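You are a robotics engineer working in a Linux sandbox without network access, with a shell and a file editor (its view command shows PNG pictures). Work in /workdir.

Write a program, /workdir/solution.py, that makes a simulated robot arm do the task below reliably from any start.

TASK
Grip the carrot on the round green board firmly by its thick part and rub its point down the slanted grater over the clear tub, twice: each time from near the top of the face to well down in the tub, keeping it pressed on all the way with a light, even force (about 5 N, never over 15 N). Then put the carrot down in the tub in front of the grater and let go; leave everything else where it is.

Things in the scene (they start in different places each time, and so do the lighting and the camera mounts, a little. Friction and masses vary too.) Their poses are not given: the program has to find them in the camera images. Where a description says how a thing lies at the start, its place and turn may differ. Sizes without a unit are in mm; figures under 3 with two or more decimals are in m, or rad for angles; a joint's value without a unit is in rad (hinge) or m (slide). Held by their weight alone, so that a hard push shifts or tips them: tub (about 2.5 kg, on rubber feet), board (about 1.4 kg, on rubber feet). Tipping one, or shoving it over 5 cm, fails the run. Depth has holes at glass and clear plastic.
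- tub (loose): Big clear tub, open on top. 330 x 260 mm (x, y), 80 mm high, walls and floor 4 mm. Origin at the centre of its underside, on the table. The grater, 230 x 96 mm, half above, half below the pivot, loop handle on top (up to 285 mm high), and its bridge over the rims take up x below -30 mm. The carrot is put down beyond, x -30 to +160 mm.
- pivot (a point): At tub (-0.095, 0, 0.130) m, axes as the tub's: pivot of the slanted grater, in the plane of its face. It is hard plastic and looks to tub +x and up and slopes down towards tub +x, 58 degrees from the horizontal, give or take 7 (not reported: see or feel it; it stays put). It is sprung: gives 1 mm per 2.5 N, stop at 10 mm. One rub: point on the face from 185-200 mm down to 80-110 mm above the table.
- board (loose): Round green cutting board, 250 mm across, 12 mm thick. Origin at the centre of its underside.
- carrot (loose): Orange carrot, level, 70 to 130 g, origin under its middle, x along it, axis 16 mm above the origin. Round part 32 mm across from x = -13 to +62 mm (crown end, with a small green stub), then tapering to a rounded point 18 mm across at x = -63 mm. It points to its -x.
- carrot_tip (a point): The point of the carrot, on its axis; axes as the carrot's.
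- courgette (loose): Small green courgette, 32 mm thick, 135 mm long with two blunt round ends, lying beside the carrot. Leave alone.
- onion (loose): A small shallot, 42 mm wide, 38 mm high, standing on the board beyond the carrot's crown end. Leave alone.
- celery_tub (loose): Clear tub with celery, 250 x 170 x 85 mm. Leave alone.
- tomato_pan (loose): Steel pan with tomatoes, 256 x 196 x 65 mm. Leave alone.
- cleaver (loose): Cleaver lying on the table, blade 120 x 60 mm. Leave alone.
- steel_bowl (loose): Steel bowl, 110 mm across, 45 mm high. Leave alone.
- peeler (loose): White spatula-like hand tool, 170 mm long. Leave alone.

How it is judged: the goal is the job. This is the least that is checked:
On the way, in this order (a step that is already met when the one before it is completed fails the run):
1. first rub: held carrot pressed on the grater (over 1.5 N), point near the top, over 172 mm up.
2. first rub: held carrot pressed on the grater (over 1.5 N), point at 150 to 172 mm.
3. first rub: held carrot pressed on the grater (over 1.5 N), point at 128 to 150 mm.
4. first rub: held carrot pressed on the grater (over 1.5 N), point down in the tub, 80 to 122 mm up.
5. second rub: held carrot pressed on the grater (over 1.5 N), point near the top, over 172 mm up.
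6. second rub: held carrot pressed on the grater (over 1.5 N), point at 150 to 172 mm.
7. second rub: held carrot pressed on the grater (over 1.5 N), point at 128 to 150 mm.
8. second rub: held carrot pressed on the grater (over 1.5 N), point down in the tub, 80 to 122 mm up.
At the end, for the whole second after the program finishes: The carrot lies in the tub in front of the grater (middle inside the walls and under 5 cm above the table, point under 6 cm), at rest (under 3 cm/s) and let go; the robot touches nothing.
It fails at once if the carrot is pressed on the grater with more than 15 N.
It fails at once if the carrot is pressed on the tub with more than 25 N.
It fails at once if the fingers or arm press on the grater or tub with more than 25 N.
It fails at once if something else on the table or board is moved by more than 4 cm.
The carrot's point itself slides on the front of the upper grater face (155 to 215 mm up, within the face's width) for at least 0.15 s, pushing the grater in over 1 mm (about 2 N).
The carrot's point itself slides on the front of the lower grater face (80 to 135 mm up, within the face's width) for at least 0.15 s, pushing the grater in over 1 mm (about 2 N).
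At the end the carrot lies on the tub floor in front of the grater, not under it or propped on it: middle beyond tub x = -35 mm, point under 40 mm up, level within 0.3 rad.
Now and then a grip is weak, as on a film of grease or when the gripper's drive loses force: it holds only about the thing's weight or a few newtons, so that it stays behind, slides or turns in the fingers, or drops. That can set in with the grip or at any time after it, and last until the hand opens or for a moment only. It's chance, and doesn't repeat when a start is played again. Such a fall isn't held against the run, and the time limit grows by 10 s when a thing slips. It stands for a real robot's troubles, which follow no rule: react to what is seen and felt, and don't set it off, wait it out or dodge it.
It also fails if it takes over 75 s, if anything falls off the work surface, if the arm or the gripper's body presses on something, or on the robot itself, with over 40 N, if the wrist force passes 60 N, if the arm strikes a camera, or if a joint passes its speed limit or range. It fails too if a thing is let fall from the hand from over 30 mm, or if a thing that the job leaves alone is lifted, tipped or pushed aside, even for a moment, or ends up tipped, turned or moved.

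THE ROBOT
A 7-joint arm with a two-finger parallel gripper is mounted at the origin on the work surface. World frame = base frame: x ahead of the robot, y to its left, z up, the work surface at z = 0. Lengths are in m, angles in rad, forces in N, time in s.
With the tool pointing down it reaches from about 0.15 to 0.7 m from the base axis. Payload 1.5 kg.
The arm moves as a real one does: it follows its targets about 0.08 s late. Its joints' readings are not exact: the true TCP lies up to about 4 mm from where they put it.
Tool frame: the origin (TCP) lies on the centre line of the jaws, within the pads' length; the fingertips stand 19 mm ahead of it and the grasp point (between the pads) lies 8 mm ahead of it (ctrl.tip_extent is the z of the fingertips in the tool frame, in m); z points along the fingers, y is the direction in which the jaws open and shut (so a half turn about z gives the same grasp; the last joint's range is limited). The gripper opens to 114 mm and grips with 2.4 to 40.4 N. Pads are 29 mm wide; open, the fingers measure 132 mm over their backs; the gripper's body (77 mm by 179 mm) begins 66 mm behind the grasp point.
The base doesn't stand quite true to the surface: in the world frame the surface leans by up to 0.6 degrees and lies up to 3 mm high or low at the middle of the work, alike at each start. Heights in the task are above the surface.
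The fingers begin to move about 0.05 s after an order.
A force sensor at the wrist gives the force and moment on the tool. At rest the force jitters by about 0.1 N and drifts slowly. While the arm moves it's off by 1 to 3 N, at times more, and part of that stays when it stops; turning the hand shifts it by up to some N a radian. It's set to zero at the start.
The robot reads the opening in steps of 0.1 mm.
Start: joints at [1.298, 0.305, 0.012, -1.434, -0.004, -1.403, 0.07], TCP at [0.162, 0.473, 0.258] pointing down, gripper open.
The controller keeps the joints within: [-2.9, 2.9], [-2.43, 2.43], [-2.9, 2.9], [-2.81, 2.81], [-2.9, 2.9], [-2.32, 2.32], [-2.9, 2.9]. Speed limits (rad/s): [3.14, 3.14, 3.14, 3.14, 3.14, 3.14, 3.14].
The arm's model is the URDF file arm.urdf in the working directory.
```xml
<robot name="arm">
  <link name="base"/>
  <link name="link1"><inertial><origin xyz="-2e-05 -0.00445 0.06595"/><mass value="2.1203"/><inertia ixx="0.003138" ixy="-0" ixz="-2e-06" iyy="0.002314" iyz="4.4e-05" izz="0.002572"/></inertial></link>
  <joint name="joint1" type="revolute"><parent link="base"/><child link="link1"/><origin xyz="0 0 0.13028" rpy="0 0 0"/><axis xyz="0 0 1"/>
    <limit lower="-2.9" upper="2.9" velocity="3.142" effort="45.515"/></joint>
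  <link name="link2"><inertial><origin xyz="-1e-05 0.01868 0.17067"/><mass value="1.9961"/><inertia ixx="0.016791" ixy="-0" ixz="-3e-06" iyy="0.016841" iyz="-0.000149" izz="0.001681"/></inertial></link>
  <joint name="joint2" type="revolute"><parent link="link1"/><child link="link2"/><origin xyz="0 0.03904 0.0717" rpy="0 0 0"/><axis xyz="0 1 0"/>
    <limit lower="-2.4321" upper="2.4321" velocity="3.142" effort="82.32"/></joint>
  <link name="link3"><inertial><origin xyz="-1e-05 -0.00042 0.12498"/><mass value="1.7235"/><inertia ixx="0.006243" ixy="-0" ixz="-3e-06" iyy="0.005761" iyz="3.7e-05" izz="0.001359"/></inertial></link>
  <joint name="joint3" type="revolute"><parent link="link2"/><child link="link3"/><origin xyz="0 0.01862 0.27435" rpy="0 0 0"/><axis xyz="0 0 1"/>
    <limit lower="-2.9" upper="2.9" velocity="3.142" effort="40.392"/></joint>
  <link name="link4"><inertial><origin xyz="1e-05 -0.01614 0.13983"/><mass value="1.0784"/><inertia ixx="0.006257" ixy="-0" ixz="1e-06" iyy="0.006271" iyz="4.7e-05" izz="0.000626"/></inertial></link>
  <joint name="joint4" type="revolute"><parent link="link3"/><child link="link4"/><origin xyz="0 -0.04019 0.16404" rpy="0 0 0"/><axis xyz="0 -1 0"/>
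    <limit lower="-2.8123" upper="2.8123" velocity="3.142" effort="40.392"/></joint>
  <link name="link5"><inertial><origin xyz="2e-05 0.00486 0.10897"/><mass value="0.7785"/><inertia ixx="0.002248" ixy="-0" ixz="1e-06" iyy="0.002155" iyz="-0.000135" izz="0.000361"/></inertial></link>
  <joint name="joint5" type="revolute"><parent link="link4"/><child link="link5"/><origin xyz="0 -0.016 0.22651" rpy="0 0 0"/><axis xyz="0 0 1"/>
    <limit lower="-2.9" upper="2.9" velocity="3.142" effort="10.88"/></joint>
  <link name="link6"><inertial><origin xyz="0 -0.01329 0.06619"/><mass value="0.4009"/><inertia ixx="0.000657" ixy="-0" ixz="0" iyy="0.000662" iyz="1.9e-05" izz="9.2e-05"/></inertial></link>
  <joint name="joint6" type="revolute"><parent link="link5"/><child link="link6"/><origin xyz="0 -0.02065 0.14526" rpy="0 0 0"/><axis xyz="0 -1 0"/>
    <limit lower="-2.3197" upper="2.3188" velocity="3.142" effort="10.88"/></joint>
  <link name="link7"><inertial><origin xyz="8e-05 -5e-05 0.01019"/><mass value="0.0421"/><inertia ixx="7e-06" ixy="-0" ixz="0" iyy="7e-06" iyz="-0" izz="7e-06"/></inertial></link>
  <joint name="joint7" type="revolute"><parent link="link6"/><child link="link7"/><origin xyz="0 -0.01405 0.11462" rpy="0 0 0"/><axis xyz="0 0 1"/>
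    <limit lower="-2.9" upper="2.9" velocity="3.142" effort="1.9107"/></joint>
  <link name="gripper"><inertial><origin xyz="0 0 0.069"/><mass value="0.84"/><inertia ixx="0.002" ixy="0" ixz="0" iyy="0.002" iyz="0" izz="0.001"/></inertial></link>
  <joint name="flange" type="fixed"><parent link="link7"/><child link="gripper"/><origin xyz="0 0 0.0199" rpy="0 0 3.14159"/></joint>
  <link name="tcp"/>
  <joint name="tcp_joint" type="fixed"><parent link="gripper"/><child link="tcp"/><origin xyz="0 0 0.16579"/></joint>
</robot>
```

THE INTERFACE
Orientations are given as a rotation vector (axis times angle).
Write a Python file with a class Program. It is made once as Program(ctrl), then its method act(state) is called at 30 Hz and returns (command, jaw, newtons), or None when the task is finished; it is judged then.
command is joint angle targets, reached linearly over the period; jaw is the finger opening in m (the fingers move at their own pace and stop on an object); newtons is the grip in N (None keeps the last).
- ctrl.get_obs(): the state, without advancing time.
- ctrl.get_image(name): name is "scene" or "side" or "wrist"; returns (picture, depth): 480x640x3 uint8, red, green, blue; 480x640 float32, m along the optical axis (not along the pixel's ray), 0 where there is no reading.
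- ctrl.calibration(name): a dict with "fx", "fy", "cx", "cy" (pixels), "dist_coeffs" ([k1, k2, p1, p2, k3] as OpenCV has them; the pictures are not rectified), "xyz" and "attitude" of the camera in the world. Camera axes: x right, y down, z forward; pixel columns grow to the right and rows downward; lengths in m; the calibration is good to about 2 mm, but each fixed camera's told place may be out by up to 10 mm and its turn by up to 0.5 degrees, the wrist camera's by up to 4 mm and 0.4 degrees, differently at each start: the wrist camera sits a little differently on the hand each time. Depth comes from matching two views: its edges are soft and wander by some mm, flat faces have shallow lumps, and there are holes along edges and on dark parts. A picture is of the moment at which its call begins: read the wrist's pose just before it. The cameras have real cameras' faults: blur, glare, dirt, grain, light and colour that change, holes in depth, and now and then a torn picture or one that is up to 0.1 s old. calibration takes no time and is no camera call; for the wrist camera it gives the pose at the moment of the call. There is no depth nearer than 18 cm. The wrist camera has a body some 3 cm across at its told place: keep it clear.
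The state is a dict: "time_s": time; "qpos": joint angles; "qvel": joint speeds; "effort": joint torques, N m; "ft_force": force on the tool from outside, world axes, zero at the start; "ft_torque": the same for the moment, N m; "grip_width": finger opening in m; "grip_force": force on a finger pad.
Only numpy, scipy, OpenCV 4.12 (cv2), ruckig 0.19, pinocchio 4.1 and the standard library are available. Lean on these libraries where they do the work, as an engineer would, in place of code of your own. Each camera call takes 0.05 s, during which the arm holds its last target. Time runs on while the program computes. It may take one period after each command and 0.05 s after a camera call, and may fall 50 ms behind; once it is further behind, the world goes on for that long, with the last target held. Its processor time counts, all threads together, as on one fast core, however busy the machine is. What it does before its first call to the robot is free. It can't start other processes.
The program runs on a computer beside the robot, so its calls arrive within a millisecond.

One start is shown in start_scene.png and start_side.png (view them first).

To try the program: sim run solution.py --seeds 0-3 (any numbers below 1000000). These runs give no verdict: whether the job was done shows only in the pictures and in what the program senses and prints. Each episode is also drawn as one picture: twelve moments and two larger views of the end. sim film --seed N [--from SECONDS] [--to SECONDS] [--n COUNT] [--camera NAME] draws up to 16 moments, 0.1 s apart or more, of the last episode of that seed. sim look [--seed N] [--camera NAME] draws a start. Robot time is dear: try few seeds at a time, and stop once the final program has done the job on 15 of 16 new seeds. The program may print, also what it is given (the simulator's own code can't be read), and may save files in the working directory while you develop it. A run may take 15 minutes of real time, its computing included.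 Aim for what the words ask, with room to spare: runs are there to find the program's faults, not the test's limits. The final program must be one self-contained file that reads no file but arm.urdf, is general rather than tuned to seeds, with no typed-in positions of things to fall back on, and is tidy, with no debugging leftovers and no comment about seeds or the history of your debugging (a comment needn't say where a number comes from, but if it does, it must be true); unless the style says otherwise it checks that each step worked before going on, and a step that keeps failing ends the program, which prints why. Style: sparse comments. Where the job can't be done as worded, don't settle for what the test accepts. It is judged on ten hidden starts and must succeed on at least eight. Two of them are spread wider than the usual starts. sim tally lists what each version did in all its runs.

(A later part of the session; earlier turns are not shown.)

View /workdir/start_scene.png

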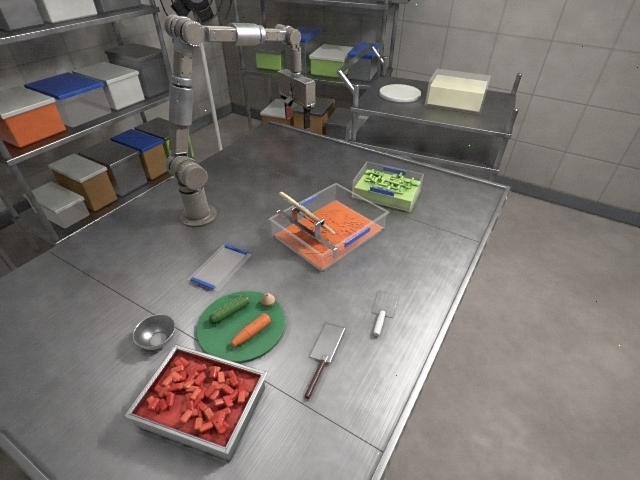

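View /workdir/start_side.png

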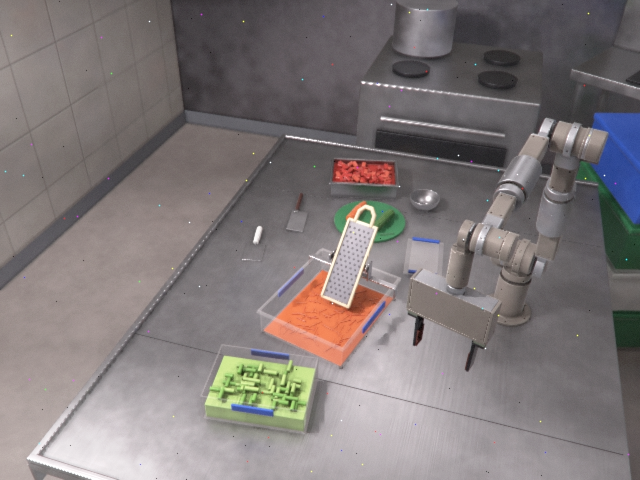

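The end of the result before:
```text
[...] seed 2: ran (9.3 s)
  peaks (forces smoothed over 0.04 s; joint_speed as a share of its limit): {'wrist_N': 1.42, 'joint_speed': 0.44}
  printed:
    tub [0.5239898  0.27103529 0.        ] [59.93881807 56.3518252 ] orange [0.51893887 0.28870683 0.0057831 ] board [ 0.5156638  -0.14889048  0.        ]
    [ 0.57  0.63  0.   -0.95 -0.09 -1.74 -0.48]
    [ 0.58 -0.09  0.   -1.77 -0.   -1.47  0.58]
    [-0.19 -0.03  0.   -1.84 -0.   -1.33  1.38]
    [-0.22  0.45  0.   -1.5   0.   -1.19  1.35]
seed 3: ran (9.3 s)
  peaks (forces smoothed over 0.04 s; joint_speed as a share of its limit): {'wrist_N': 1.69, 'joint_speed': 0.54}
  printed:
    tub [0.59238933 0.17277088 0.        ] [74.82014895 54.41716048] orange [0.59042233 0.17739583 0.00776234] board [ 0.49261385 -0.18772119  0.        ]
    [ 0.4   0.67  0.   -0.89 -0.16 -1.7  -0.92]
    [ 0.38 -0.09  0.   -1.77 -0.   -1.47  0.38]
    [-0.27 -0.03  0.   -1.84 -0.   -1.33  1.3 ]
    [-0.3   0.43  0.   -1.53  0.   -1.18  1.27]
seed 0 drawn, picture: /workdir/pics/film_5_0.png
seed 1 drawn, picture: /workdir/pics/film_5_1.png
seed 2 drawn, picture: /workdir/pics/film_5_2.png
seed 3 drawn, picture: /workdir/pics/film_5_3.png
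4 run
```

```bash
cd /workdir; cat > dev/v2.py <<'E'
from u import *
rows=[];tops=[]
for i in range(4):
    d=pickle.load(open(f'data/sv_{i}.pkl','rb'))
    r=[]
    for k in('g1','b1'):
        c,im,z=d[k]
        h=cloud(c,z)[...,2]
        v=cv2.applyColorMap(np.clip((h+.01)/(.3 if k=='g1' else .07)*255,0,255).astype('u1'),cv2.COLORMAP_TURBO);v[z==0]=0
        r+=[im[:360,70:570,::-1],v[:360,70:570]]
    rows.append(np.hstack(r))
cv2.imwrite('pics/a.png',np.vstack(rows))
d=pickle.load(open(f'data/sv_0.pkl','rb'))
for s in d['log'][::4]: print(round(s['time_s'],2),s['ft_force'].round(2),s['ft_torque'].round(3),(s['qpos']-s['cmd']).round(4))
E
python3 dev/v2.py
```

View /workdir/pics/a.png

```text
0.0 [0. 0. 0.] [ 0.002 -0.006  0.002] [0. 0. 0. 0. 0. 0. 0.]
0.23 [ 0.16 -0.25 -0.61] [-0.015  0.023  0.004] [ 0.002  -0.001   0.0006 -0.0028  0.0026  0.0002  0.0025]
0.37 [-1.44 -0.08 -0.42] [0.008 0.1   0.001] [ 0.0157 -0.0107  0.0016 -0.0164  0.0067  0.0033  0.0169]
0.5 [-1.27  1.58  0.75] [0.018 0.093 0.002] [ 0.0331 -0.0219  0.0025 -0.0297  0.0091  0.0122  0.0403]
0.63 [-1.75  0.67 -1.46] [0.03  0.098 0.008] [ 0.0516 -0.0319  0.004  -0.0445  0.0131  0.0213  0.0673]
0.77 [-0.4   2.14 -0.78] [0.089 0.08  0.004] [ 0.0663 -0.0396  0.006  -0.0564  0.0163  0.0286  0.0866]
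0.9 [-0.26  2.03  0.25] [ 0.118  0.038 -0.002] [ 0.0742 -0.0435  0.0063 -0.0629  0.0177  0.0327  0.0973]
1.03 [-0.83  0.21  2.42] [ 0.128 -0.003  0.003] [ 0.0733 -0.043   0.0055 -0.0629  0.0173  0.0332  0.0972]
1.17 [-1.12  0.2  -1.97] [ 0.122 -0.033  0.012] [ 0.0636 -0.0383  0.0046 -0.0563  0.0153  0.0299  0.0822]
1.3 [ 1.5  -0.31  2.95] [-0.018 -0.157  0.023] [ 0.0432 -0.0301  0.0027 -0.0445  0.0097  0.0236  0.0599]
1.43 [ 4.    2.21 -1.34] [ 0.089 -0.065  0.008] [ 0.0241 -0.0202  0.0023 -0.0295  0.0078  0.0156  0.0358]
1.57 [ 1.11  1.22 -0.09] [ 0.085 -0.063  0.01 ] [ 0.006  -0.0108  0.0018 -0.015   0.0041  0.008   0.0129]
1.7 [0.81 0.83 0.23] [ 0.117 -0.037  0.009] [-0.003  -0.0041  0.0016 -0.0043  0.0018  0.0021  0.    ]
1.83 [0.49 1.44 0.79] [ 0.147 -0.008 -0.001] [-0.0012 -0.0021  0.0018 -0.0014  0.0014  0.0007 -0.0014]
1.97 [0.76 1.87 0.68] [ 0.157 -0.021 -0.   ] [ 0.0025 -0.0011  0.0012 -0.0006  0.0007  0.0003 -0.0015]
2.1 [0.88 1.38 0.35] [ 0.143 -0.023 -0.006] [ 0.0024 -0.0004  0.0006 -0.0003  0.0002  0.0003 -0.0014]
2.33 [0.47 1.77 0.26] [0.195 0.007 0.002] [ 0.003   0.0023  0.0002  0.0027  0.0001 -0.0007 -0.0042]
2.47 [ 1.38  1.28 -0.25] [ 0.18  -0.071  0.011] [ 0.002   0.0223  0.0002  0.0232 -0.0041 -0.0053 -0.0277]
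2.6 [0.63 2.26 0.58] [ 0.167 -0.056  0.009] [ 0.0015  0.0461  0.0002  0.0482 -0.0085 -0.0124 -0.0648]
2.73 [0.62 0.24 1.56] [ 0.162 -0.066  0.025] [ 0.0016  0.0672  0.0001  0.0738 -0.0128 -0.0193 -0.1021]
2.87 [0.47 1.83 0.13] [ 0.132 -0.05   0.016] [ 0.0018  0.0817 -0.0001  0.093  -0.0163 -0.0248 -0.1297]
3.0 [-2.8  -0.76  0.33] [ 0.084 -0.016  0.009] [ 0.0019  0.0865 -0.0003  0.1013 -0.0179 -0.0276 -0.1414]
3.13 [-4.1  -0.57  1.76] [0.039 0.015 0.004] [ 0.0019  0.0808 -0.0008  0.0969 -0.0174 -0.0272 -0.1303]
3.27 [-3.54  0.11 -0.84] [ 0.01   0.04  -0.038] [ 0.0018  0.0657 -0.0013  0.0806 -0.0148 -0.0242 -0.1019]
3.4 [-3.98 -1.25  0.19] [-0.009  0.036 -0.02 ] [ 0.0016  0.0443 -0.0024  0.0559 -0.0109 -0.0226 -0.0671]
3.53 [-7.92 -0.71 -0.45] [-0.065  0.082 -0.018] [-0.0007  0.0219 -0.0067  0.0294 -0.007  -0.0162 -0.0286]
3.67 [-5.65 -0.04 -0.46] [-0.041  0.054 -0.023] [-0.0012  0.0057 -0.0067  0.0095 -0.0032 -0.009  -0.0008]
3.8 [-4.71  0.34 -0.26] [-0.004  0.032 -0.012] [ 0.0009  0.0018 -0.0054  0.003  -0.0012 -0.0036  0.0039]
3.93 [-5.28  0.21 -0.39] [-0.007  0.022 -0.022] [ 0.0009  0.0015 -0.003   0.0016 -0.0007 -0.0003  0.0036]
4.07 [-4.88  0.37 -0.  ] [-0.016  0.027 -0.02 ] [ 0.0005  0.0009 -0.0014  0.0008 -0.0004  0.0027  0.0021]
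4.2 [-5.    0.02 -0.15] [-0.008  0.03  -0.018] [ 0.0008  0.0003 -0.0007  0.0004 -0.0002  0.0031  0.0005]
4.33 [-5.32  0.13  0.39] [ 0.007  0.037 -0.021] [ 0.0105 -0.0011  0.0007  0.0012  0.0001  0.0005 -0.0139]
4.47 [-5.36  1.88 -0.29] [ 0.105  0.058 -0.026] [ 0.0294 -0.0051  0.0054  0.0029  0.0016 -0.0035 -0.0358]
4.6 [-4.65  0.97  1.31] [ 0.074  0.058 -0.031] [ 0.0493 -0.0088  0.0053  0.0049  0.0014 -0.0087 -0.0571]
4.73 [-5.1   1.81  1.71] [ 0.012  0.032 -0.037] [ 0.0651 -0.0104  0.0051  0.0066  0.0007 -0.0103 -0.0741]
4.87 [-5.94  3.14  0.05] [-0.003  0.014 -0.062] [ 0.0731 -0.011   0.005   0.0074  0.0005 -0.0118 -0.0828]
5.0 [-7.73  2.29  1.39] [-0.007  0.021 -0.093] [ 0.0715 -0.0108  0.0047  0.0073  0.0004 -0.0116 -0.0802]
5.13 [-5.58  4.29  0.25] [-0.015  0.021 -0.094] [ 0.0596 -0.0098  0.      0.0061  0.0003 -0.0098 -0.0624]
5.27 [-5.85  4.72 -1.68] [-0.059  0.066 -0.142] [ 0.0396 -0.0081 -0.0001  0.0042 -0.0005 -0.0069 -0.0433]
5.4 [-6.61  5.21 -1.01] [ 0.015  0.033 -0.119] [ 0.0184 -0.0064 -0.0003  0.0022  0.0002 -0.0035 -0.0234]
5.53 [-5.7   5.7   0.25] [-0.032  0.05  -0.127] [ 0.0018 -0.0044 -0.0003  0.0006 -0.0003 -0.0014 -0.0055]
5.67 [-6.34  5.81 -0.02] [-0.012  0.056 -0.132] [-0.0026 -0.0024 -0.0002  0.     -0.     -0.0013  0.0006]
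5.8 [-6.1   5.96  0.11] [-0.     0.047 -0.122] [-0.0022 -0.0012 -0.0001  0.      0.0001 -0.0006  0.0008]
5.93 [-6.2   6.02  0.03] [ 0.002  0.045 -0.13 ] [-0.0016 -0.0004 -0.0002  0.      0.0001 -0.0003  0.0008]
6.07 [-6.16  5.91  0.2 ] [ 0.005  0.049 -0.132] [-0.0008 -0.0002 -0.0001 -0.0001  0.     -0.0002  0.0008]
6.2 [-6.6   6.35  0.53] [-0.011  0.056 -0.132] [ 0.0006 -0.0063 -0.0002 -0.008  -0.     -0.0006  0.0013]
6.33 [-6.86  5.86 -0.82] [ 0.006  0.065 -0.125] [ 0.0055 -0.0212 -0.0002 -0.0257  0.     -0.0028  0.0016]
6.47 [-6.85  5.95 -0.46] [ 0.018  0.102 -0.123] [ 0.0078 -0.0389  0.0019 -0.0411  0.0001 -0.0027  0.002 ]
6.6 [-7.08  6.22 -0.67] [ 0.006  0.081 -0.123] [ 0.0087 -0.0539  0.0026 -0.0557 -0.     -0.0028  0.0029]
6.73 [-7.02  3.63  1.83] [-0.02   0.066 -0.124] [ 0.0095 -0.0626  0.0048 -0.0642 -0.0002 -0.0024  0.0029]
6.87 [-4.97  6.85  0.14] [-0.007  0.044 -0.128] [ 0.0093 -0.0631  0.005  -0.065  -0.0001 -0.0016  0.003 ]
7.0 [-6.13  5.33 -0.01] [-0.027 -0.013 -0.117] [ 0.0087 -0.0552  0.0052 -0.0578 -0.      0.0048  0.0026]
7.13 [-6.4   7.45  0.94] [-0.017  0.01  -0.132] [ 0.0078 -0.0405  0.0052 -0.0446 -0.      0.0047  0.0018]
7.27 [-5.58  4.57 -0.61] [-0.024 -0.    -0.121] [ 0.0065 -0.0225  0.0053 -0.0278  0.      0.0051  0.0007]
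7.4 [-5.86  5.32 -0.36] [-0.011  0.002 -0.123] [ 0.0048 -0.0065  0.0053 -0.0117  0.0001  0.0048 -0.0001]
7.53 [-6.21  5.84 -0.18] [-0.002  0.038 -0.125] [ 0.0031  0.0002  0.0043 -0.002   0.      0.0025 -0.0003]
7.67 [-6.03  5.3  -0.07] [-0.006  0.052 -0.118] [ 0.0016  0.0002  0.0021 -0.0004 -0.      0.0012 -0.0003]
7.8 [-6.09  5.91  0.59] [-0.006  0.054 -0.122] [ 0.0005  0.0002  0.0009 -0.0002  0.      0.0006 -0.0003]
```

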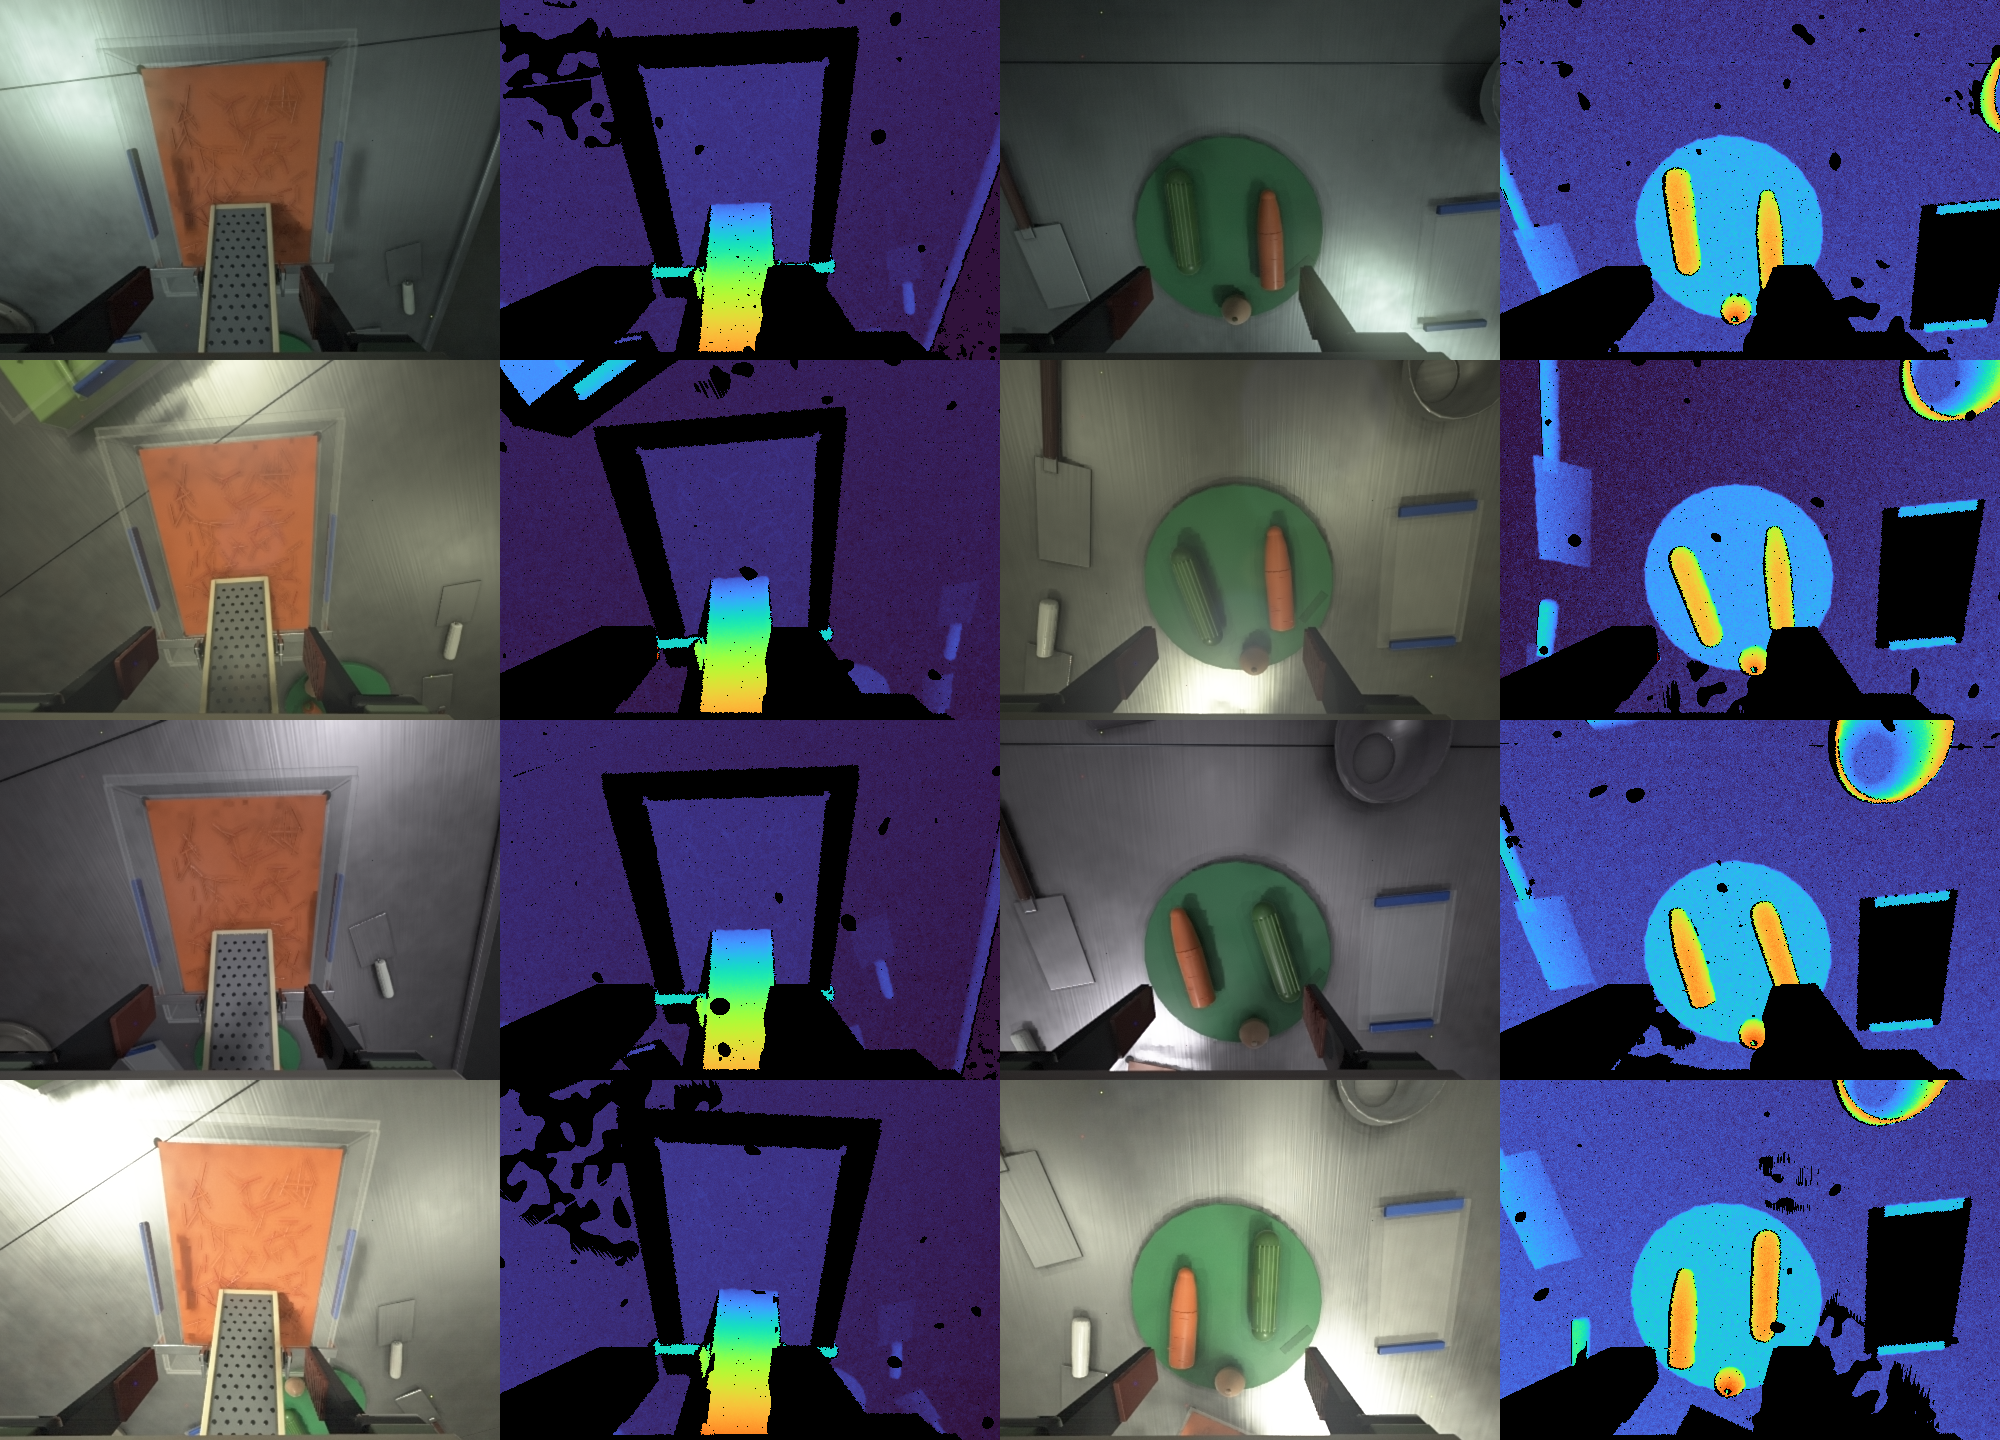

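```bash
cd /workdir; cat > solution.py <<'E'
"""Pick the carrot off the board, rub its point down the grater twice and lay it in the tub.

A hand pose is (x, y, z, yaw, pitch, roll) of the grasp point between the pads.
"""
import itertools
from collections import namedtuple

import cv2
import numpy as np
import pinocchio as pin
from scipy.ndimage import convolve1d
from scipy.optimize import least_squares
from scipy.spatial import cKDTree

cv2.setNumThreads(1)

DT = 1 / 30
UP = np.array([0.0, 0.0, 1.0])
GRASP_POINT = np.array([0.0, 0.0, 0.008])
JAW_OPEN, JAW_EMPTY = 0.114, 0.012
FIRM, LOOSE = 40.0, 4.0

# The carrot as a row of balls: their places from its middle towards its point, and their radii.
RADIUS, TIP, TIP_RADIUS, CROWN = 0.016, 0.063, 0.009, -0.062
STATIONS = np.linspace(CROWN, TIP - TIP_RADIUS, 59)
RADII = np.interp(STATIONS, [0.013, STATIONS[-1]], [RADIUS, TIP_RADIUS])

PIVOT = np.array([-0.095, 0.0, 0.130])
TUB_HALF, TUB_RIM, TUB_FLOOR = np.array([0.165, 0.130]), 0.080, 0.004
RUB_TOP, RUB_BOTTOM, RUB_FORCE, RUB_SPEED = 0.194, 0.094, 5.0, 0.04
CARRY_HEIGHT = 0.16

Carrot = namedtuple("Carrot", "middle ahead")


class Failure(Exception):
    """The job can't go on."""


class Retry(Exception):
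    """A step went wrong; the carrot has to be gripped afresh."""


def unit(v):
    return v / np.linalg.norm(v)


def rot(axis, angle):
    return pin.exp3(np.eye(3)[axis] * angle)


def heading(v):
    return np.arctan2(v[1], v[0])


def wrap(angle):
    return (angle + np.pi) % (2 * np.pi) - np.pi


def direction(yaw, rise):
    return np.array([np.cos(yaw) * np.cos(rise), np.sin(yaw) * np.cos(rise), np.sin(rise)])


def hand_pose(point, yaw, pitch=0.0, roll=0.0):
    """Tool x (the camera's side) heads along yaw, which is unwrapped to suit the last joint."""
    return np.r_[point, heading(point) + wrap(yaw - heading(point)), pitch, roll]


def hand_axes(pose):
    """Fingers down at zero pitch and roll; a positive pitch raises tool x."""
    return rot(2, pose[3]) @ rot(0, np.pi + pose[5]) @ rot(1, pose[4])


def shifted(pose, offset):
    return pose + np.r_[offset, 0, 0, 0]


def at_height(pose, z):
    return shifted(pose, UP * (z - pose[2]))


def sample_path(poses, speed, turn_rate=1.5, blend=0.45):
    """One hand pose per period along a polyline, with its corners and ends smoothed."""
    poses = np.array(poses)
    steps = np.diff(poses, axis=0)
    spans = np.maximum(np.linalg.norm(steps[:, :3], axis=1) / speed, np.abs(steps[:, 3:]).max(1) / turn_rate)
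    knots = np.r_[0, np.cumsum(spans + 1e-6)]
    half = round(blend / 2 / DT)
    times = np.arange(-half, knots[-1] / DT + half + 1) * DT
    path = np.column_stack([np.interp(times, knots, column) for column in poses.T])
    window = np.hanning(2 * half + 3)[1:-1]
    return convolve1d(path, window / window.sum(), axis=0, mode="nearest")


def clearance(pose, obstacles, jaw, swept=False):
    """Least distance from points to the hand; swept adds its way in along the fingers."""
    finger = jaw / 2 + 0.005
    boxes = np.array([  # centre, half size
        [0, finger, -0.028, 0.015, 0.005, 0.039],
        [0, -finger, -0.028, 0.015, 0.005, 0.039],
        [0, 0, -0.105, 0.039, 0.090, 0.039],
        [0.070, 0.020, -0.152, 0.028, 0.020, 0.020],
        [0, 0, -0.240, 0.045, 0.045, 0.100],
    ])
    offset = ((obstacles - pose[:3]) @ hand_axes(pose))[:, None] - boxes[:, :3]
    if swept:
        offset[..., 2] = np.maximum(offset[..., 2], 0)
    return np.linalg.norm(np.maximum(np.abs(offset) - boxes[:, 3:], 0), axis=2).min()


class Arm:
    def __init__(self):
        self.model = pin.buildModelFromUrdf("arm.urdf")
        self.data = self.model.createData()
        self.tcp = self.model.getFrameId("tcp")
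        self.limit = self.model.upperPositionLimit - 0.05

    def fk(self, q):
        pin.framesForwardKinematics(self.model, self.data, q)
        tcp = self.data.oMf[self.tcp]
        return tcp.act(GRASP_POINT), tcp.rotation.copy()

    def pose(self, q):
        point, axes = self.fk(q)
        yaw = heading(np.cross(UP, axes[:, 1]))
        rest = rot(0, np.pi) @ rot(2, -yaw) @ axes
        return hand_pose(point, yaw, np.arctan2(rest[0, 2], rest[0, 0]), np.arcsin(rest[2, 1]))

    def skeleton(self, q):
        point, _ = self.fk(q)
        joints = np.array([frame.translation for frame in self.data.oMi] + [point])
        return np.linspace(joints[:-1], joints[1:], 8).reshape(-1, 3)

    def ik(self, pose, q=None):
        """Joint angles with the elbow up and joint 3 kept still, or None if out of reach."""
        if q is None:
            q = np.array([heading(pose), 0.5, 0, -1.4, 0, -1.24, heading(pose) - pose[3]])
        goal = hand_axes(pose)
        for _ in range(40):
            point, axes = self.fk(q)
            error = np.r_[pose[:3] - point, pin.log3(goal @ axes.T)]
            if np.abs(error).max() < 2e-5:
                return q if q[3] < -0.25 and np.all(np.abs(q) < self.limit) else None
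            jac = pin.computeFrameJacobian(self.model, self.data, q, self.tcp, pin.LOCAL_WORLD_ALIGNED)
            jac[:, 2] = 0
            step = jac.T @ np.linalg.solve(jac @ jac.T + 1e-5 * np.eye(6), error)
            q = q + step / max(1, np.abs(step).max() / 0.4)
        return None

    def follow(self, path, q):
        joints = []
        for pose in path:
            last, q = q, self.ik(pose, q)
            if q is None or np.abs(q - last).max() > 2.6 * DT:
                return None
            joints.append(q)
        return joints


def clusters(points, cell):
    """Groups of points that hang together seen from above, largest first."""
    if len(points) == 0:
        return []
    cells = np.floor(points[:, :2] / cell).astype(int)
    cells -= cells.min(0)
    grid = np.zeros(cells.max(0) + 1, np.uint8)
    grid[tuple(cells.T)] = 1
    count, labels = cv2.connectedComponents(grid)
    labels = labels[tuple(cells.T)]
    return sorted((points[labels == k] for k in range(1, count)), key=len, reverse=True)


def thinned(points, most):
    return points[:: len(points) // most + 1]


def fit_plane(points, tolerance, slopes):
    """RANSAC plane within a range of slopes: a point on it, its upward normal and its inliers."""
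    a, b, c = points[np.random.default_rng(0).integers(len(points), size=(3, 300))]
    normals = np.cross(b - a, c - a)
    normals /= np.linalg.norm(normals, axis=1, keepdims=True) + 1e-12
    slope = np.arccos(np.abs(normals[:, 2]))
    votes = (np.abs(thinned(points, 1000) @ normals.T - (a * normals).sum(1)) < tolerance).sum(0)
    best = np.argmax(votes * (slope >= slopes[0]) * (slope <= slopes[1]))
    centre, normal = a[best], normals[best]
    for _ in range(3):
        inliers = points[np.abs((points - centre) @ normal) < tolerance]
        centre = inliers.mean(0)
        normal = np.linalg.eigh(np.cov(inliers.T))[1][:, 0]
    return centre, normal * np.sign(normal[2]), inliers


class View:
    """One picture as world points, with heights above the table and white-balanced colours."""

    def __init__(self, cal, rgb, depth):
        self.origin = np.asarray(cal["xyz"])
        u, v = np.meshgrid((np.arange(640) - cal["cx"]) / cal["fx"], (np.arange(480) - cal["cy"]) / cal["fy"])
        self.rays = np.dstack([u, v, np.ones_like(u)]) @ pin.exp3(np.asarray(cal["attitude"])).T
        self.xyz = self.origin + self.rays * depth[..., None]
        x, y, z = np.moveaxis(self.xyz, 2, 0)
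        self.valid = (depth > 0) & (x * x + y * y < 0.95 ** 2) & (x > 0) & (z > -0.03)
        colour = cv2.medianBlur(rgb, 3).astype(np.float32) + 4
        r, g, b = np.moveaxis(colour, 2, 0)
        steel = self.valid & (z < 0.025) & (r < 1.3 * g) & (g < 1.35 * r)
        self.table = (np.zeros(3), UP)
        if steel.sum() > 3000:
            self.table = fit_plane(thinned(self.xyz[steel], 4000), 0.004, (0, 0.04))[:2]
            grey = thinned(colour[steel], 4000)
            colour /= np.median(grey / grey.mean(1, keepdims=True), axis=0)
        self.height = self.above_table(self.xyz)
        self.redness = (r - g) / (r + g)
        self.orange = (r > 1.3 * g) & (r > 1.5 * b)
        self.green = (g > 1.25 * r) & (g > 1.12 * b)

    def above_table(self, points):
        return (points - self.table[0]) @ self.table[1]

    def points(self, low, high, mask=True):
        return self.xyz[self.valid & mask & (self.height > low) & (self.height < high)]


class Tub:
    """The tub and its grater, placed from the plane of the grater's face."""

    def __init__(self, view, points, tolerance):
        centre, normal, face = fit_plane(points, tolerance, (0.8, 1.25))
        across = unit(np.cross(UP, normal))
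        left, right = np.percentile(face @ across, [3, 97])
        centre, self.normal, _ = fit_plane(face[np.abs(face @ across - (left + right) / 2) < 0.035],
                                           tolerance, (0.8, 1.25))
        centre = centre + across * ((left + right) / 2 - centre @ across)
        self.width = (right - left) / 0.94
        self.yaw, self.slope = heading(self.normal), np.arccos(self.normal[2])
        self.axes = rot(2, self.yaw)
        self.uphill = np.cross(self.normal, self.axes[:, 1])
        self.pivot = centre + self.uphill * (PIVOT[2] - view.above_table(centre)) / self.uphill[2]
        self.origin = self.pivot - self.axes @ PIVOT

    def world(self, *local):
        return self.origin + self.axes @ local

    def local(self, points):
        return (points - self.origin) @ self.axes

    def holds(self, point):
        return np.all(np.abs(self.local(point)[:2]) < TUB_HALF)

    def outline(self):
        """Points on the grater with its handle, on the bridge and on the rim."""
        grater = [self.pivot + s * self.uphill + y * self.axes[:, 1]
                  for s in np.linspace(-0.115, 0.175, 21) for y in np.linspace(-0.048, 0.048, 7)]
        bridge = [self.world(x, y, 0.135 if abs(y) < 0.075 else 0.095)
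                  for x in (-0.125, -0.095) for y in np.linspace(-0.15, 0.15, 21)]
        corners = TUB_HALF * [[1, 1], [-1, 1], [-1, -1], [1, -1], [1, 1]]
        rim = [self.world(x, y, z) for z in (TUB_RIM, 0.05, 0.02)
               for x, y in np.linspace(corners[:-1], corners[1:], 30).reshape(-1, 2)]
        return np.array(grater + bridge + rim)


def surface_distance(carrot, points):
    offset = points - carrot.middle
    along = offset @ carrot.ahead
    station = np.clip(along, CROWN, STATIONS[-1])
    return np.linalg.norm(offset - np.outer(station, carrot.ahead), axis=1) - np.interp(station, STATIONS, RADII)


def fit_carrot(points):
    """The carrot's shape fitted to points on its upper side, and the mean misfit."""
    points = thinned(points, 400)
    centre = points.mean(0)
    axis = np.linalg.eigh(np.cov(points.T))[1][:, 2]

    def carrot(p):
        return Carrot(p[:3], direction(*p[3:]))

    def misfit(p):
        ends = np.percentile((points - p[:3]) @ direction(*p[3:]), [1, 99])
        return np.r_[surface_distance(carrot(p), points), 3 * (ends.mean() + 0.002)]

    fits = [least_squares(misfit, np.r_[centre - 0.011 * UP, heading(a), np.arcsin(a[2])], loss="soft_l1",
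                          f_scale=0.002, x_scale=[0.01] * 3 + [0.2] * 2, max_nfev=20) for a in (axis, -axis)]
    best = min(fits, key=lambda fit: fit.cost)
    return carrot(best.x), np.abs(best.fun).mean()


def find_carrot(view, tolerance):
    """The best-fitting orange thing of a carrot's size, or None."""
    found = []
    for points in clusters(view.points(0.017, 0.12, view.orange), 0.005)[:6]:
        if len(points) < 40:
            break
        offset = points - points.mean(0)
        spread = offset @ np.linalg.eigh(np.cov(offset.T))[1]
        _, width, length = np.ptp(np.percentile(spread, [2, 98], axis=0), axis=0)
        if 0.075 < length < 0.15 and width < 0.05:
            found.append(fit_carrot(points))
    carrot, misfit = min(found, key=lambda fit: fit[1], default=(None, np.inf))
    return carrot if misfit < tolerance else None


class Program:
    def __init__(self, ctrl):
        self.ctrl = ctrl
        self.arm = Arm()
        self.state = self.q = self.pose = self.tub = self.obstacles = None
        self.jaw, self.grip = JAW_OPEN, FIRM
        self.held = self.held_width = None
        self.rubs = 0
        self.job = self.run()

    def act(self, state):
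        self.state = state
        if self.q is None:
            self.q = np.array(state["qpos"])
            self.pose = self.arm.pose(self.q)
        try:
            next(self.job)
        except StopIteration:
            return None
        except Failure as why:
            print(f"Stopped after {self.rubs} of 2 rubs: {why}")
            return None
        return self.q, self.jaw, self.grip

    def run(self):
        carrot = yield from self.survey()
        carrot, view = yield from self.locate(carrot)
        yield from self.pick(carrot, view)
        while self.rubs < 2:
            yield from self.rub()
            self.rubs += 1
        yield from self.put_down()
        yield from self.locate(None)

    # Motion

    def wait(self, seconds):
        for _ in range(round(seconds / DT)):
            yield

    def settled_force(self, seconds=0.2):
        readings = []
        for _ in range(round(seconds / DT)):
            yield
            readings.append(self.state["ft_force"])
        return np.mean(readings, axis=0)

    def step_to(self, pose):
        q = self.arm.ik(pose, self.q)
        if q is None:
            raise Failure("the hand's target is out of reach")
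        self.pose, self.q = pose, q
        yield

    def move(self, *poses, speed=0.25):
        for pose in sample_path([self.pose, *poses], speed):
            yield from self.step_to(pose)

    def routes(self, start, goal):
        """Ways between two poses: straight, round the grater on the robot's side, and over it."""
        z = max(start[2], goal[2], self.tub.origin[2] + CARRY_HEIGHT)
        yield []
        yield [at_height(start, z), at_height(goal, z)]
        side = np.sign(self.tub.local(np.zeros(3))[1])
        forwards = self.tub.local(start[:3])[0] < self.tub.local(goal[:3])[0]
        for out, back, front in ((0.19, -0.25, 0.05), (0.21, -0.33, 0.08), (0.24, -0.42, 0.10)):
            corners = [self.tub.world(x, side * out, CARRY_HEIGHT) for x in (back, front)][:: 1 if forwards else -1]
            vias = [np.r_[corner, start[3:] + share * (goal[3:] - start[3:])]
                    for corner, share in zip(corners, (0.3, 0.8))]
            yield [at_height(start, max(start[2], vias[0][2])), *vias, at_height(goal, max(goal[2], vias[1][2]))]
        yield [at_height(start, 0.36), at_height(goal, 0.36)]

    def route_clearance(self, pose):
        gap = clearance(pose, self.obstacles, self.state["grip_width"])
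        if self.held:
            axes = hand_axes(pose)
            carrot = Carrot(pose[:3] + axes @ self.held.middle, axes @ self.held.ahead)
            gap = min(gap, surface_distance(carrot, self.obstacles).min())
        return gap

    def travel(self, goal, speed=0.35):
        needed = min(0.03, 0.8 * self.route_clearance(self.pose), 0.8 * self.route_clearance(goal))
        for vias in self.routes(self.pose, goal):
            path = sample_path([self.pose, *vias, goal], speed)
            if all(self.route_clearance(pose) >= needed for pose in path[::2]):
                joints = self.arm.follow(path, self.q)
                if joints is not None:
                    for self.pose, self.q in zip(path, joints):
                        yield
                    return
        raise Failure("no clear way to the next place")

    # Seeing

    def look(self, camera):
        cal = self.ctrl.calibration(camera)
        return View(cal, *self.ctrl.get_image(camera))

    def survey(self):
        """Place the tub, roughly from afar and then from above; returns the carrot's rough place."""
        views = [self.look("scene"), self.look("side")]
        carrot = find_carrot(views[0], 0.004) or find_carrot(views[1], 0.004)
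        floor = clusters(np.vstack([v.points(-0.02, 0.02, v.orange) for v in views]), 0.01)[0].mean(0)
        tall = np.vstack([v.points(0.11, 0.23) for v in views])
        tall = tall[np.linalg.norm((tall - floor)[:, :2], axis=1) < 0.28]
        tall = tall[cKDTree(self.arm.skeleton(self.q)).query(tall)[0] > 0.11]
        self.tub = Tub(views[1], clusters(tall, 0.01)[0], 0.007)
        self.obstacles = self.tub.outline()

        yield from self.travel(hand_pose(self.tub.world(-0.01, 0, 0.25), self.tub.yaw, -0.2))
        yield from self.wait(0.3)
        view = self.look("wrist")
        near = view.points(0.055, 0.22)
        near = near[np.abs((near - self.tub.pivot) @ self.tub.normal) < 0.04]
        self.tub = Tub(view, near[np.abs(self.tub.local(near)[:, 1]) < 0.1], 0.003)
        self.obstacles = self.tub.outline()
        return carrot

    def viewpoint(self, point, yaw):
        """A clear, reachable pose that shows the wrist camera what lies at a point."""
        for z, turn, back in itertools.product((0.13, 0.2, 0.34), (0, np.pi, 0.8, -0.8, 1.6, -1.6), (0.03, -0.01, 0.1)):
            axes = rot(2, yaw + turn)
            pose = at_height(hand_pose(point + axes @ [-back, -0.015, 0], yaw + turn), self.tub.origin[2] + z)
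            if clearance(pose, self.obstacles, JAW_OPEN) > 0.03 and self.arm.ik(pose) is not None:
                return pose
        raise Failure("the carrot lies out of reach")

    def locate(self, guess):
        if guess is None:
            guess = Carrot(self.tub.world(0.06, 0, 0), -self.tub.axes[:, 0])
        ahead = guess.ahead * np.sign(-guess.ahead @ self.tub.axes[:, 0])
        yield from self.travel(self.viewpoint(guess.middle, heading(ahead)))
        yield from self.wait(0.3)
        view = self.look("wrist")
        carrot = find_carrot(view, 0.002)
        print(guess, carrot)
        if carrot is None:
            raise Failure("no carrot")
        return carrot, view

    # Handling

    def plan_grasp(self, carrot, view):
        """The grasp of the thick part nearest to the best one for rubbing that has room round it."""
        seen = view.points(view.above_table(carrot.middle) - 0.009, 0.3)
        seen = seen[np.linalg.norm(seen - carrot.middle, axis=1) < 0.15]
        seen = thinned(seen[surface_distance(carrot, seen) > 0.007], 1500)
        if len(seen):
            seen = seen[cKDTree(seen).query(seen, 4)[0][:, 3] < 0.006]
        obstacles = np.vstack([self.obstacles, seen])
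        rise = np.arcsin(carrot.ahead[2])
        for margin, jaw in ((0.012, 0.06), (0.005, 0.05), (0.001, 0.042)):
            for sense, roll, back, pitch in itertools.product(
                    (1, -1), (0, 0.25, -0.25, 0.5, -0.5), (0.012, 0.028, 0.044), (0.26, 0.0, 0.5, -0.3)):
                lift = 0.003 + 0.016 * abs(roll) + 0.003 * (abs(pitch) > 0.4)
                pose = hand_pose(carrot.middle - back * carrot.ahead + lift * UP,
                                 heading(sense * carrot.ahead), sense * (pitch + rise), roll)
                if clearance(pose, obstacles, jaw, swept=True) > margin and self.arm.ik(pose) is not None:
                    return pose, jaw
        raise Failure("there is no room to grip the carrot")

    def pick(self, carrot, view):
        grasp, self.jaw = self.plan_grasp(carrot, view)
        fingers = hand_axes(grasp)[:, 2]
        yield from self.travel(shifted(grasp, -0.06 * fingers))
        yield from self.move(shifted(grasp, -0.03 * fingers))
        zero = yield from self.settled_force()
        for pose in sample_path([self.pose, grasp], 0.04):
            if (zero - self.state["ft_force"]) @ fingers > 7:
                yield from self.move(shifted(self.pose, -0.005 * fingers))
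                break
            yield from self.step_to(pose)
        yield from self.wait(0.2)
        self.jaw, self.grip = 0.0, FIRM
        yield from self.wait(0.9)
        axes = hand_axes(self.pose)
        self.held = Carrot((carrot.middle - self.pose[:3]) @ axes * [1, 0, 1], unit(carrot.ahead @ axes * [1, 0, 1]))
        self.held_width = self.state["grip_width"]
        self.look("wrist")
        yield from self.move(shifted(self.pose, 0.04 * UP), speed=0.1)
        yield from self.wait(0.15)
        self.look("wrist")

    def rub_pose(self, height):
        """The hand pose in which the carrot's point just meets the face at a height above the table."""
        tub = self.tub
        pose = hand_pose(tub.pivot, tub.yaw + np.pi, -0.1)
        axes = hand_axes(pose)
        ahead = axes @ self.held.ahead
        point = tub.pivot + TIP_RADIUS * (tub.normal + ahead)
        point += tub.uphill * (height - tub.local(point)[2]) / tub.uphill[2]
        return np.r_[point - TIP * ahead - axes @ self.held.middle, pose[3:]]

    def rub(self):
        normal = self.tub.normal
        top, bottom = self.rub_pose(RUB_TOP), self.rub_pose(RUB_BOTTOM)
        depth = -0.012
        yield from self.travel(shifted(top, 0.025 * normal), speed=0.3)
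        yield from self.move(shifted(top, -depth * normal))
        yield from self.wait(0.2)
        self.look("wrist")
        zero = yield from self.settled_force()
        self.mark("zero", zero)
        force = 0
        while force < 1.5:
            depth += 0.008 * DT
            if depth > 0.015:
                raise Failure("no contact")
            yield from self.step_to(shifted(top, -depth * normal))
            force = (self.state["ft_force"] - zero) @ normal
        self.mark("touch", depth)
        for pose in [top] * 18 + list(sample_path([top, bottom], RUB_SPEED)) + [bottom] * 10:
            force = (self.state["ft_force"] - zero) @ normal
            depth += 0.0012 * (RUB_FORCE - force) * DT
            self.mark("rub", depth)
            yield from self.step_to(shifted(pose, -depth * normal))
        yield from self.move(shifted(self.pose, 0.012 * normal), speed=0.02)
        yield from self.wait(0.4)
        self.look("wrist")
        self.mark("end", depth)
        yield from self.move(shifted(self.pose, 0.015 * normal))

    def mark(self, *a):
        pass

    def put_down(self):
        pitch = np.arctan2(self.held.ahead[2], self.held.ahead[0])
        pose = hand_pose(self.tub.world(0.06, 0, TUB_FLOOR + RADIUS), self.tub.yaw + np.pi, pitch)
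        rest = shifted(pose, -hand_axes(pose) @ self.held.middle)
        yield from self.travel(shifted(rest, 0.08 * UP))
        yield from self.move(shifted(rest, 0.02 * UP))
        zero = yield from self.settled_force()
        for pose in sample_path([self.pose, shifted(rest, -0.01 * UP)], 0.02):
            if (self.state["ft_force"] - zero)[2] > 4:
                break
            yield from self.step_to(pose)
        print("down", self.pose[2] - rest[2])
        self.jaw = 0.055
        self.held = None
        yield from self.wait(0.6)
        yield from self.move(shifted(self.pose, -0.08 * hand_axes(self.pose)[:, 2]))
        self.jaw = JAW_OPEN
E
cat > dev/tail.py <<'E'

import pickle, os
_P = Program
class Program(_P):
    def __init__(s, ctrl):
        super().__init__(ctrl); s.d = {'log': [], 'img': [], 'marks': []}
    def mark(s, *a): s.d['marks'].append((len(s.d['log']) - 1,) + a)
    def look(s, cam):
        a = (s.ctrl.calibration(cam),) + tuple(s.ctrl.get_image(cam))
        s.d['img'].append(dict(cam=cam, a=a, t=s.state['time_s'], q=s.state['qpos'], held=s.held and tuple(s.held), pose=s.pose))
        return View(*a)
    def act(s, st):
        g = s.job; names = []
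        while g is not None and hasattr(g, 'gi_code'): names.append(g.gi_code.co_name); g = g.gi_yieldfrom
        s.d['log'].append(dict(st, cmd=s.q, pose=s.pose, where='/'.join(names[1:]), jaw=s.jaw))
        try: r = super().act(st)
        except Exception:
            import traceback; traceback.print_exc(); print(traceback.format_exc()); r = None
        if r is None:
            s.d['tub'] = s.tub and dict(vars(s.tub))
            n = 'data/r_%03d.pkl' % len([f for f in os.listdir('data') if f[:2] == 'r_'])
            pickle.dump(s.d, open(n, 'wb')); print(n, s.tub and (s.tub.origin.round(3), np.degrees([s.tub.yaw, s.tub.slope]).round(1), round(s.tub.width, 3)))
        return r
E
cat > dev/t0.py <<'E'
import sys;sys.path.insert(0,'.')
from u import *
from solution import *
import time
a=Arm();q=np.array([1.298, 0.305, 0.012, -1.434, -0.004, -1.403, 0.07]);p=a.pose(q);print(p,a.ik(p,q)-q,a.ik(p))
p=hand_pose(np.array([.5,.1,.1]),-1.5,.3,.2);print(p,a.pose(a.ik(p)))
for i in range(4):
    d=pickle.load(open(f'data/sv_{i}.pkl','rb'))
    for k in('scene','side','b1','b2'):
        t=time.time();v=View(*d[k]);t1=time.time();c=find_carrot(v,.004);print(k,c,c and v.above_table(c.middle),round(t1-t,3),round(time.time()-t1,3))
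    for k in('g1','g2'):
        v=View(*d[k]);T=Tub(v,clusters(v.points(.055,.22),.01)[0],.003);print(T.origin,np.degrees([T.yaw,T.slope]),T.width, np.median(v.above_table(v.points(-.01,.02,v.orange))))
E
OMP_NUM_THREADS=1 python3 dev/t0.py
```

```text
[ 0.1623  0.4728  0.2494  1.2401 -0.0004 -0.0004] [0. 0. 0. 0. 0. 0. 0.] [ 1.3069  0.3068  0.     -1.4321 -0.0003 -1.4031  0.0668]
[ 0.5  0.1  0.1 -1.5  0.3  0.2] [ 0.5  0.1  0.1 -1.5  0.3  0.2]
scene Carrot(middle=array([ 0.5471, -0.2198,  0.0199]), ahead=array([ 0.0791, -0.9968, -0.014 ])) 0.027086096016590126 0.056 0.031
side Carrot(middle=array([ 0.5358, -0.2038,  0.0186]), ahead=array([-0.0741,  0.988 ,  0.1355])) 0.024144197069545865 0.062 0.03
b1 Carrot(middle=array([ 0.5455, -0.2243,  0.0223]), ahead=array([ 0.0717, -0.9973, -0.014 ])) 0.02782484464844907 0.05 0.04
b2 Carrot(middle=array([ 0.5453, -0.2243,  0.0223]), ahead=array([ 0.074 , -0.9971, -0.0156])) 0.027742139127071196 0.041 0.029
[ 0.5816  0.2511 -0.0026] [86.1816 55.4441] 0.08252043402576639 0.0056439026590951475
[ 0.5818  0.2511 -0.0026] [85.9465 55.4318] 0.08263967725267765 0.005597132605020732
scene Carrot(middle=array([ 0.4634, -0.1667,  0.0249]), ahead=array([ 0.1069, -0.9943, -0.0048])) 0.026447409651729897 0.048 0.05
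side None None 0.037 0.003
b1 Carrot(middle=array([ 0.469 , -0.1755,  0.0208]), ahead=array([ 0.107 , -0.9942, -0.0042])) 0.02823576527174021 0.044 0.029
b2 Carrot(middle=array([ 0.4689, -0.176 ,  0.0208]), ahead=array([ 0.1076, -0.9942, -0.0036])) 0.028251787349544408 0.042 0.033
[ 0.5015  0.2633 -0.0054] [63.9592 59.1691] 0.08418208867577863 0.005684876617083349
[ 0.5013  0.2634 -0.0054] [64.0816 59.139 ] 0.08398739828773674 0.005726370285187512
scene Carrot(middle=array([ 0.5541, -0.1882,  0.018 ]), ahead=array([ 0.1834, -0.9825,  0.0321])) 0.02725945870409629 0.034 0.034
side None None 0.038 0.003
b1 Carrot(middle=array([ 0.5552, -0.1905,  0.0236]), ahead=array([ 0.2098, -0.9777, -0.0068])) 0.02828837846052432 0.037 0.039
b2 Carrot(middle=array([ 0.5553, -0.1906,  0.0236]), ahead=array([ 0.2072, -0.9783, -0.0044])) 0.028239854781570234 0.039 0.035
[ 0.5821  0.1646 -0.0035] [76.323  52.5565] 0.08275413768659624 0.005716293590422037
[ 0.582   0.1646 -0.0035] [76.2815 52.5376] 0.08274552978580757 0.0057276477461198055
scene Carrot(middle=array([ 0.5639, -0.1252,  0.0353]), ahead=array([0.2432, 0.9699, 0.0154])) 0.028461655560431665 0.04 0.03
side None None 0.035 0.003
b1 Carrot(middle=array([ 0.5668, -0.1287,  0.0244]), ahead=array([-0.1304, -0.9915, -0.0032])) 0.027991854432570486 0.034 0.023
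b2 Carrot(middle=array([ 0.5666, -0.129 ,  0.0246]), ahead=array([-0.1262, -0.992 , -0.0048])) 0.02810811060319856 0.029 0.025
[ 0.535   0.2203 -0.0018] [61.6633 62.0476] 0.07870639938795719 0.0056756642272586325
[ 0.5343  0.2208 -0.0018] [61.5478 62.043 ] 0.08104217501851248 0.00569943931149185
```

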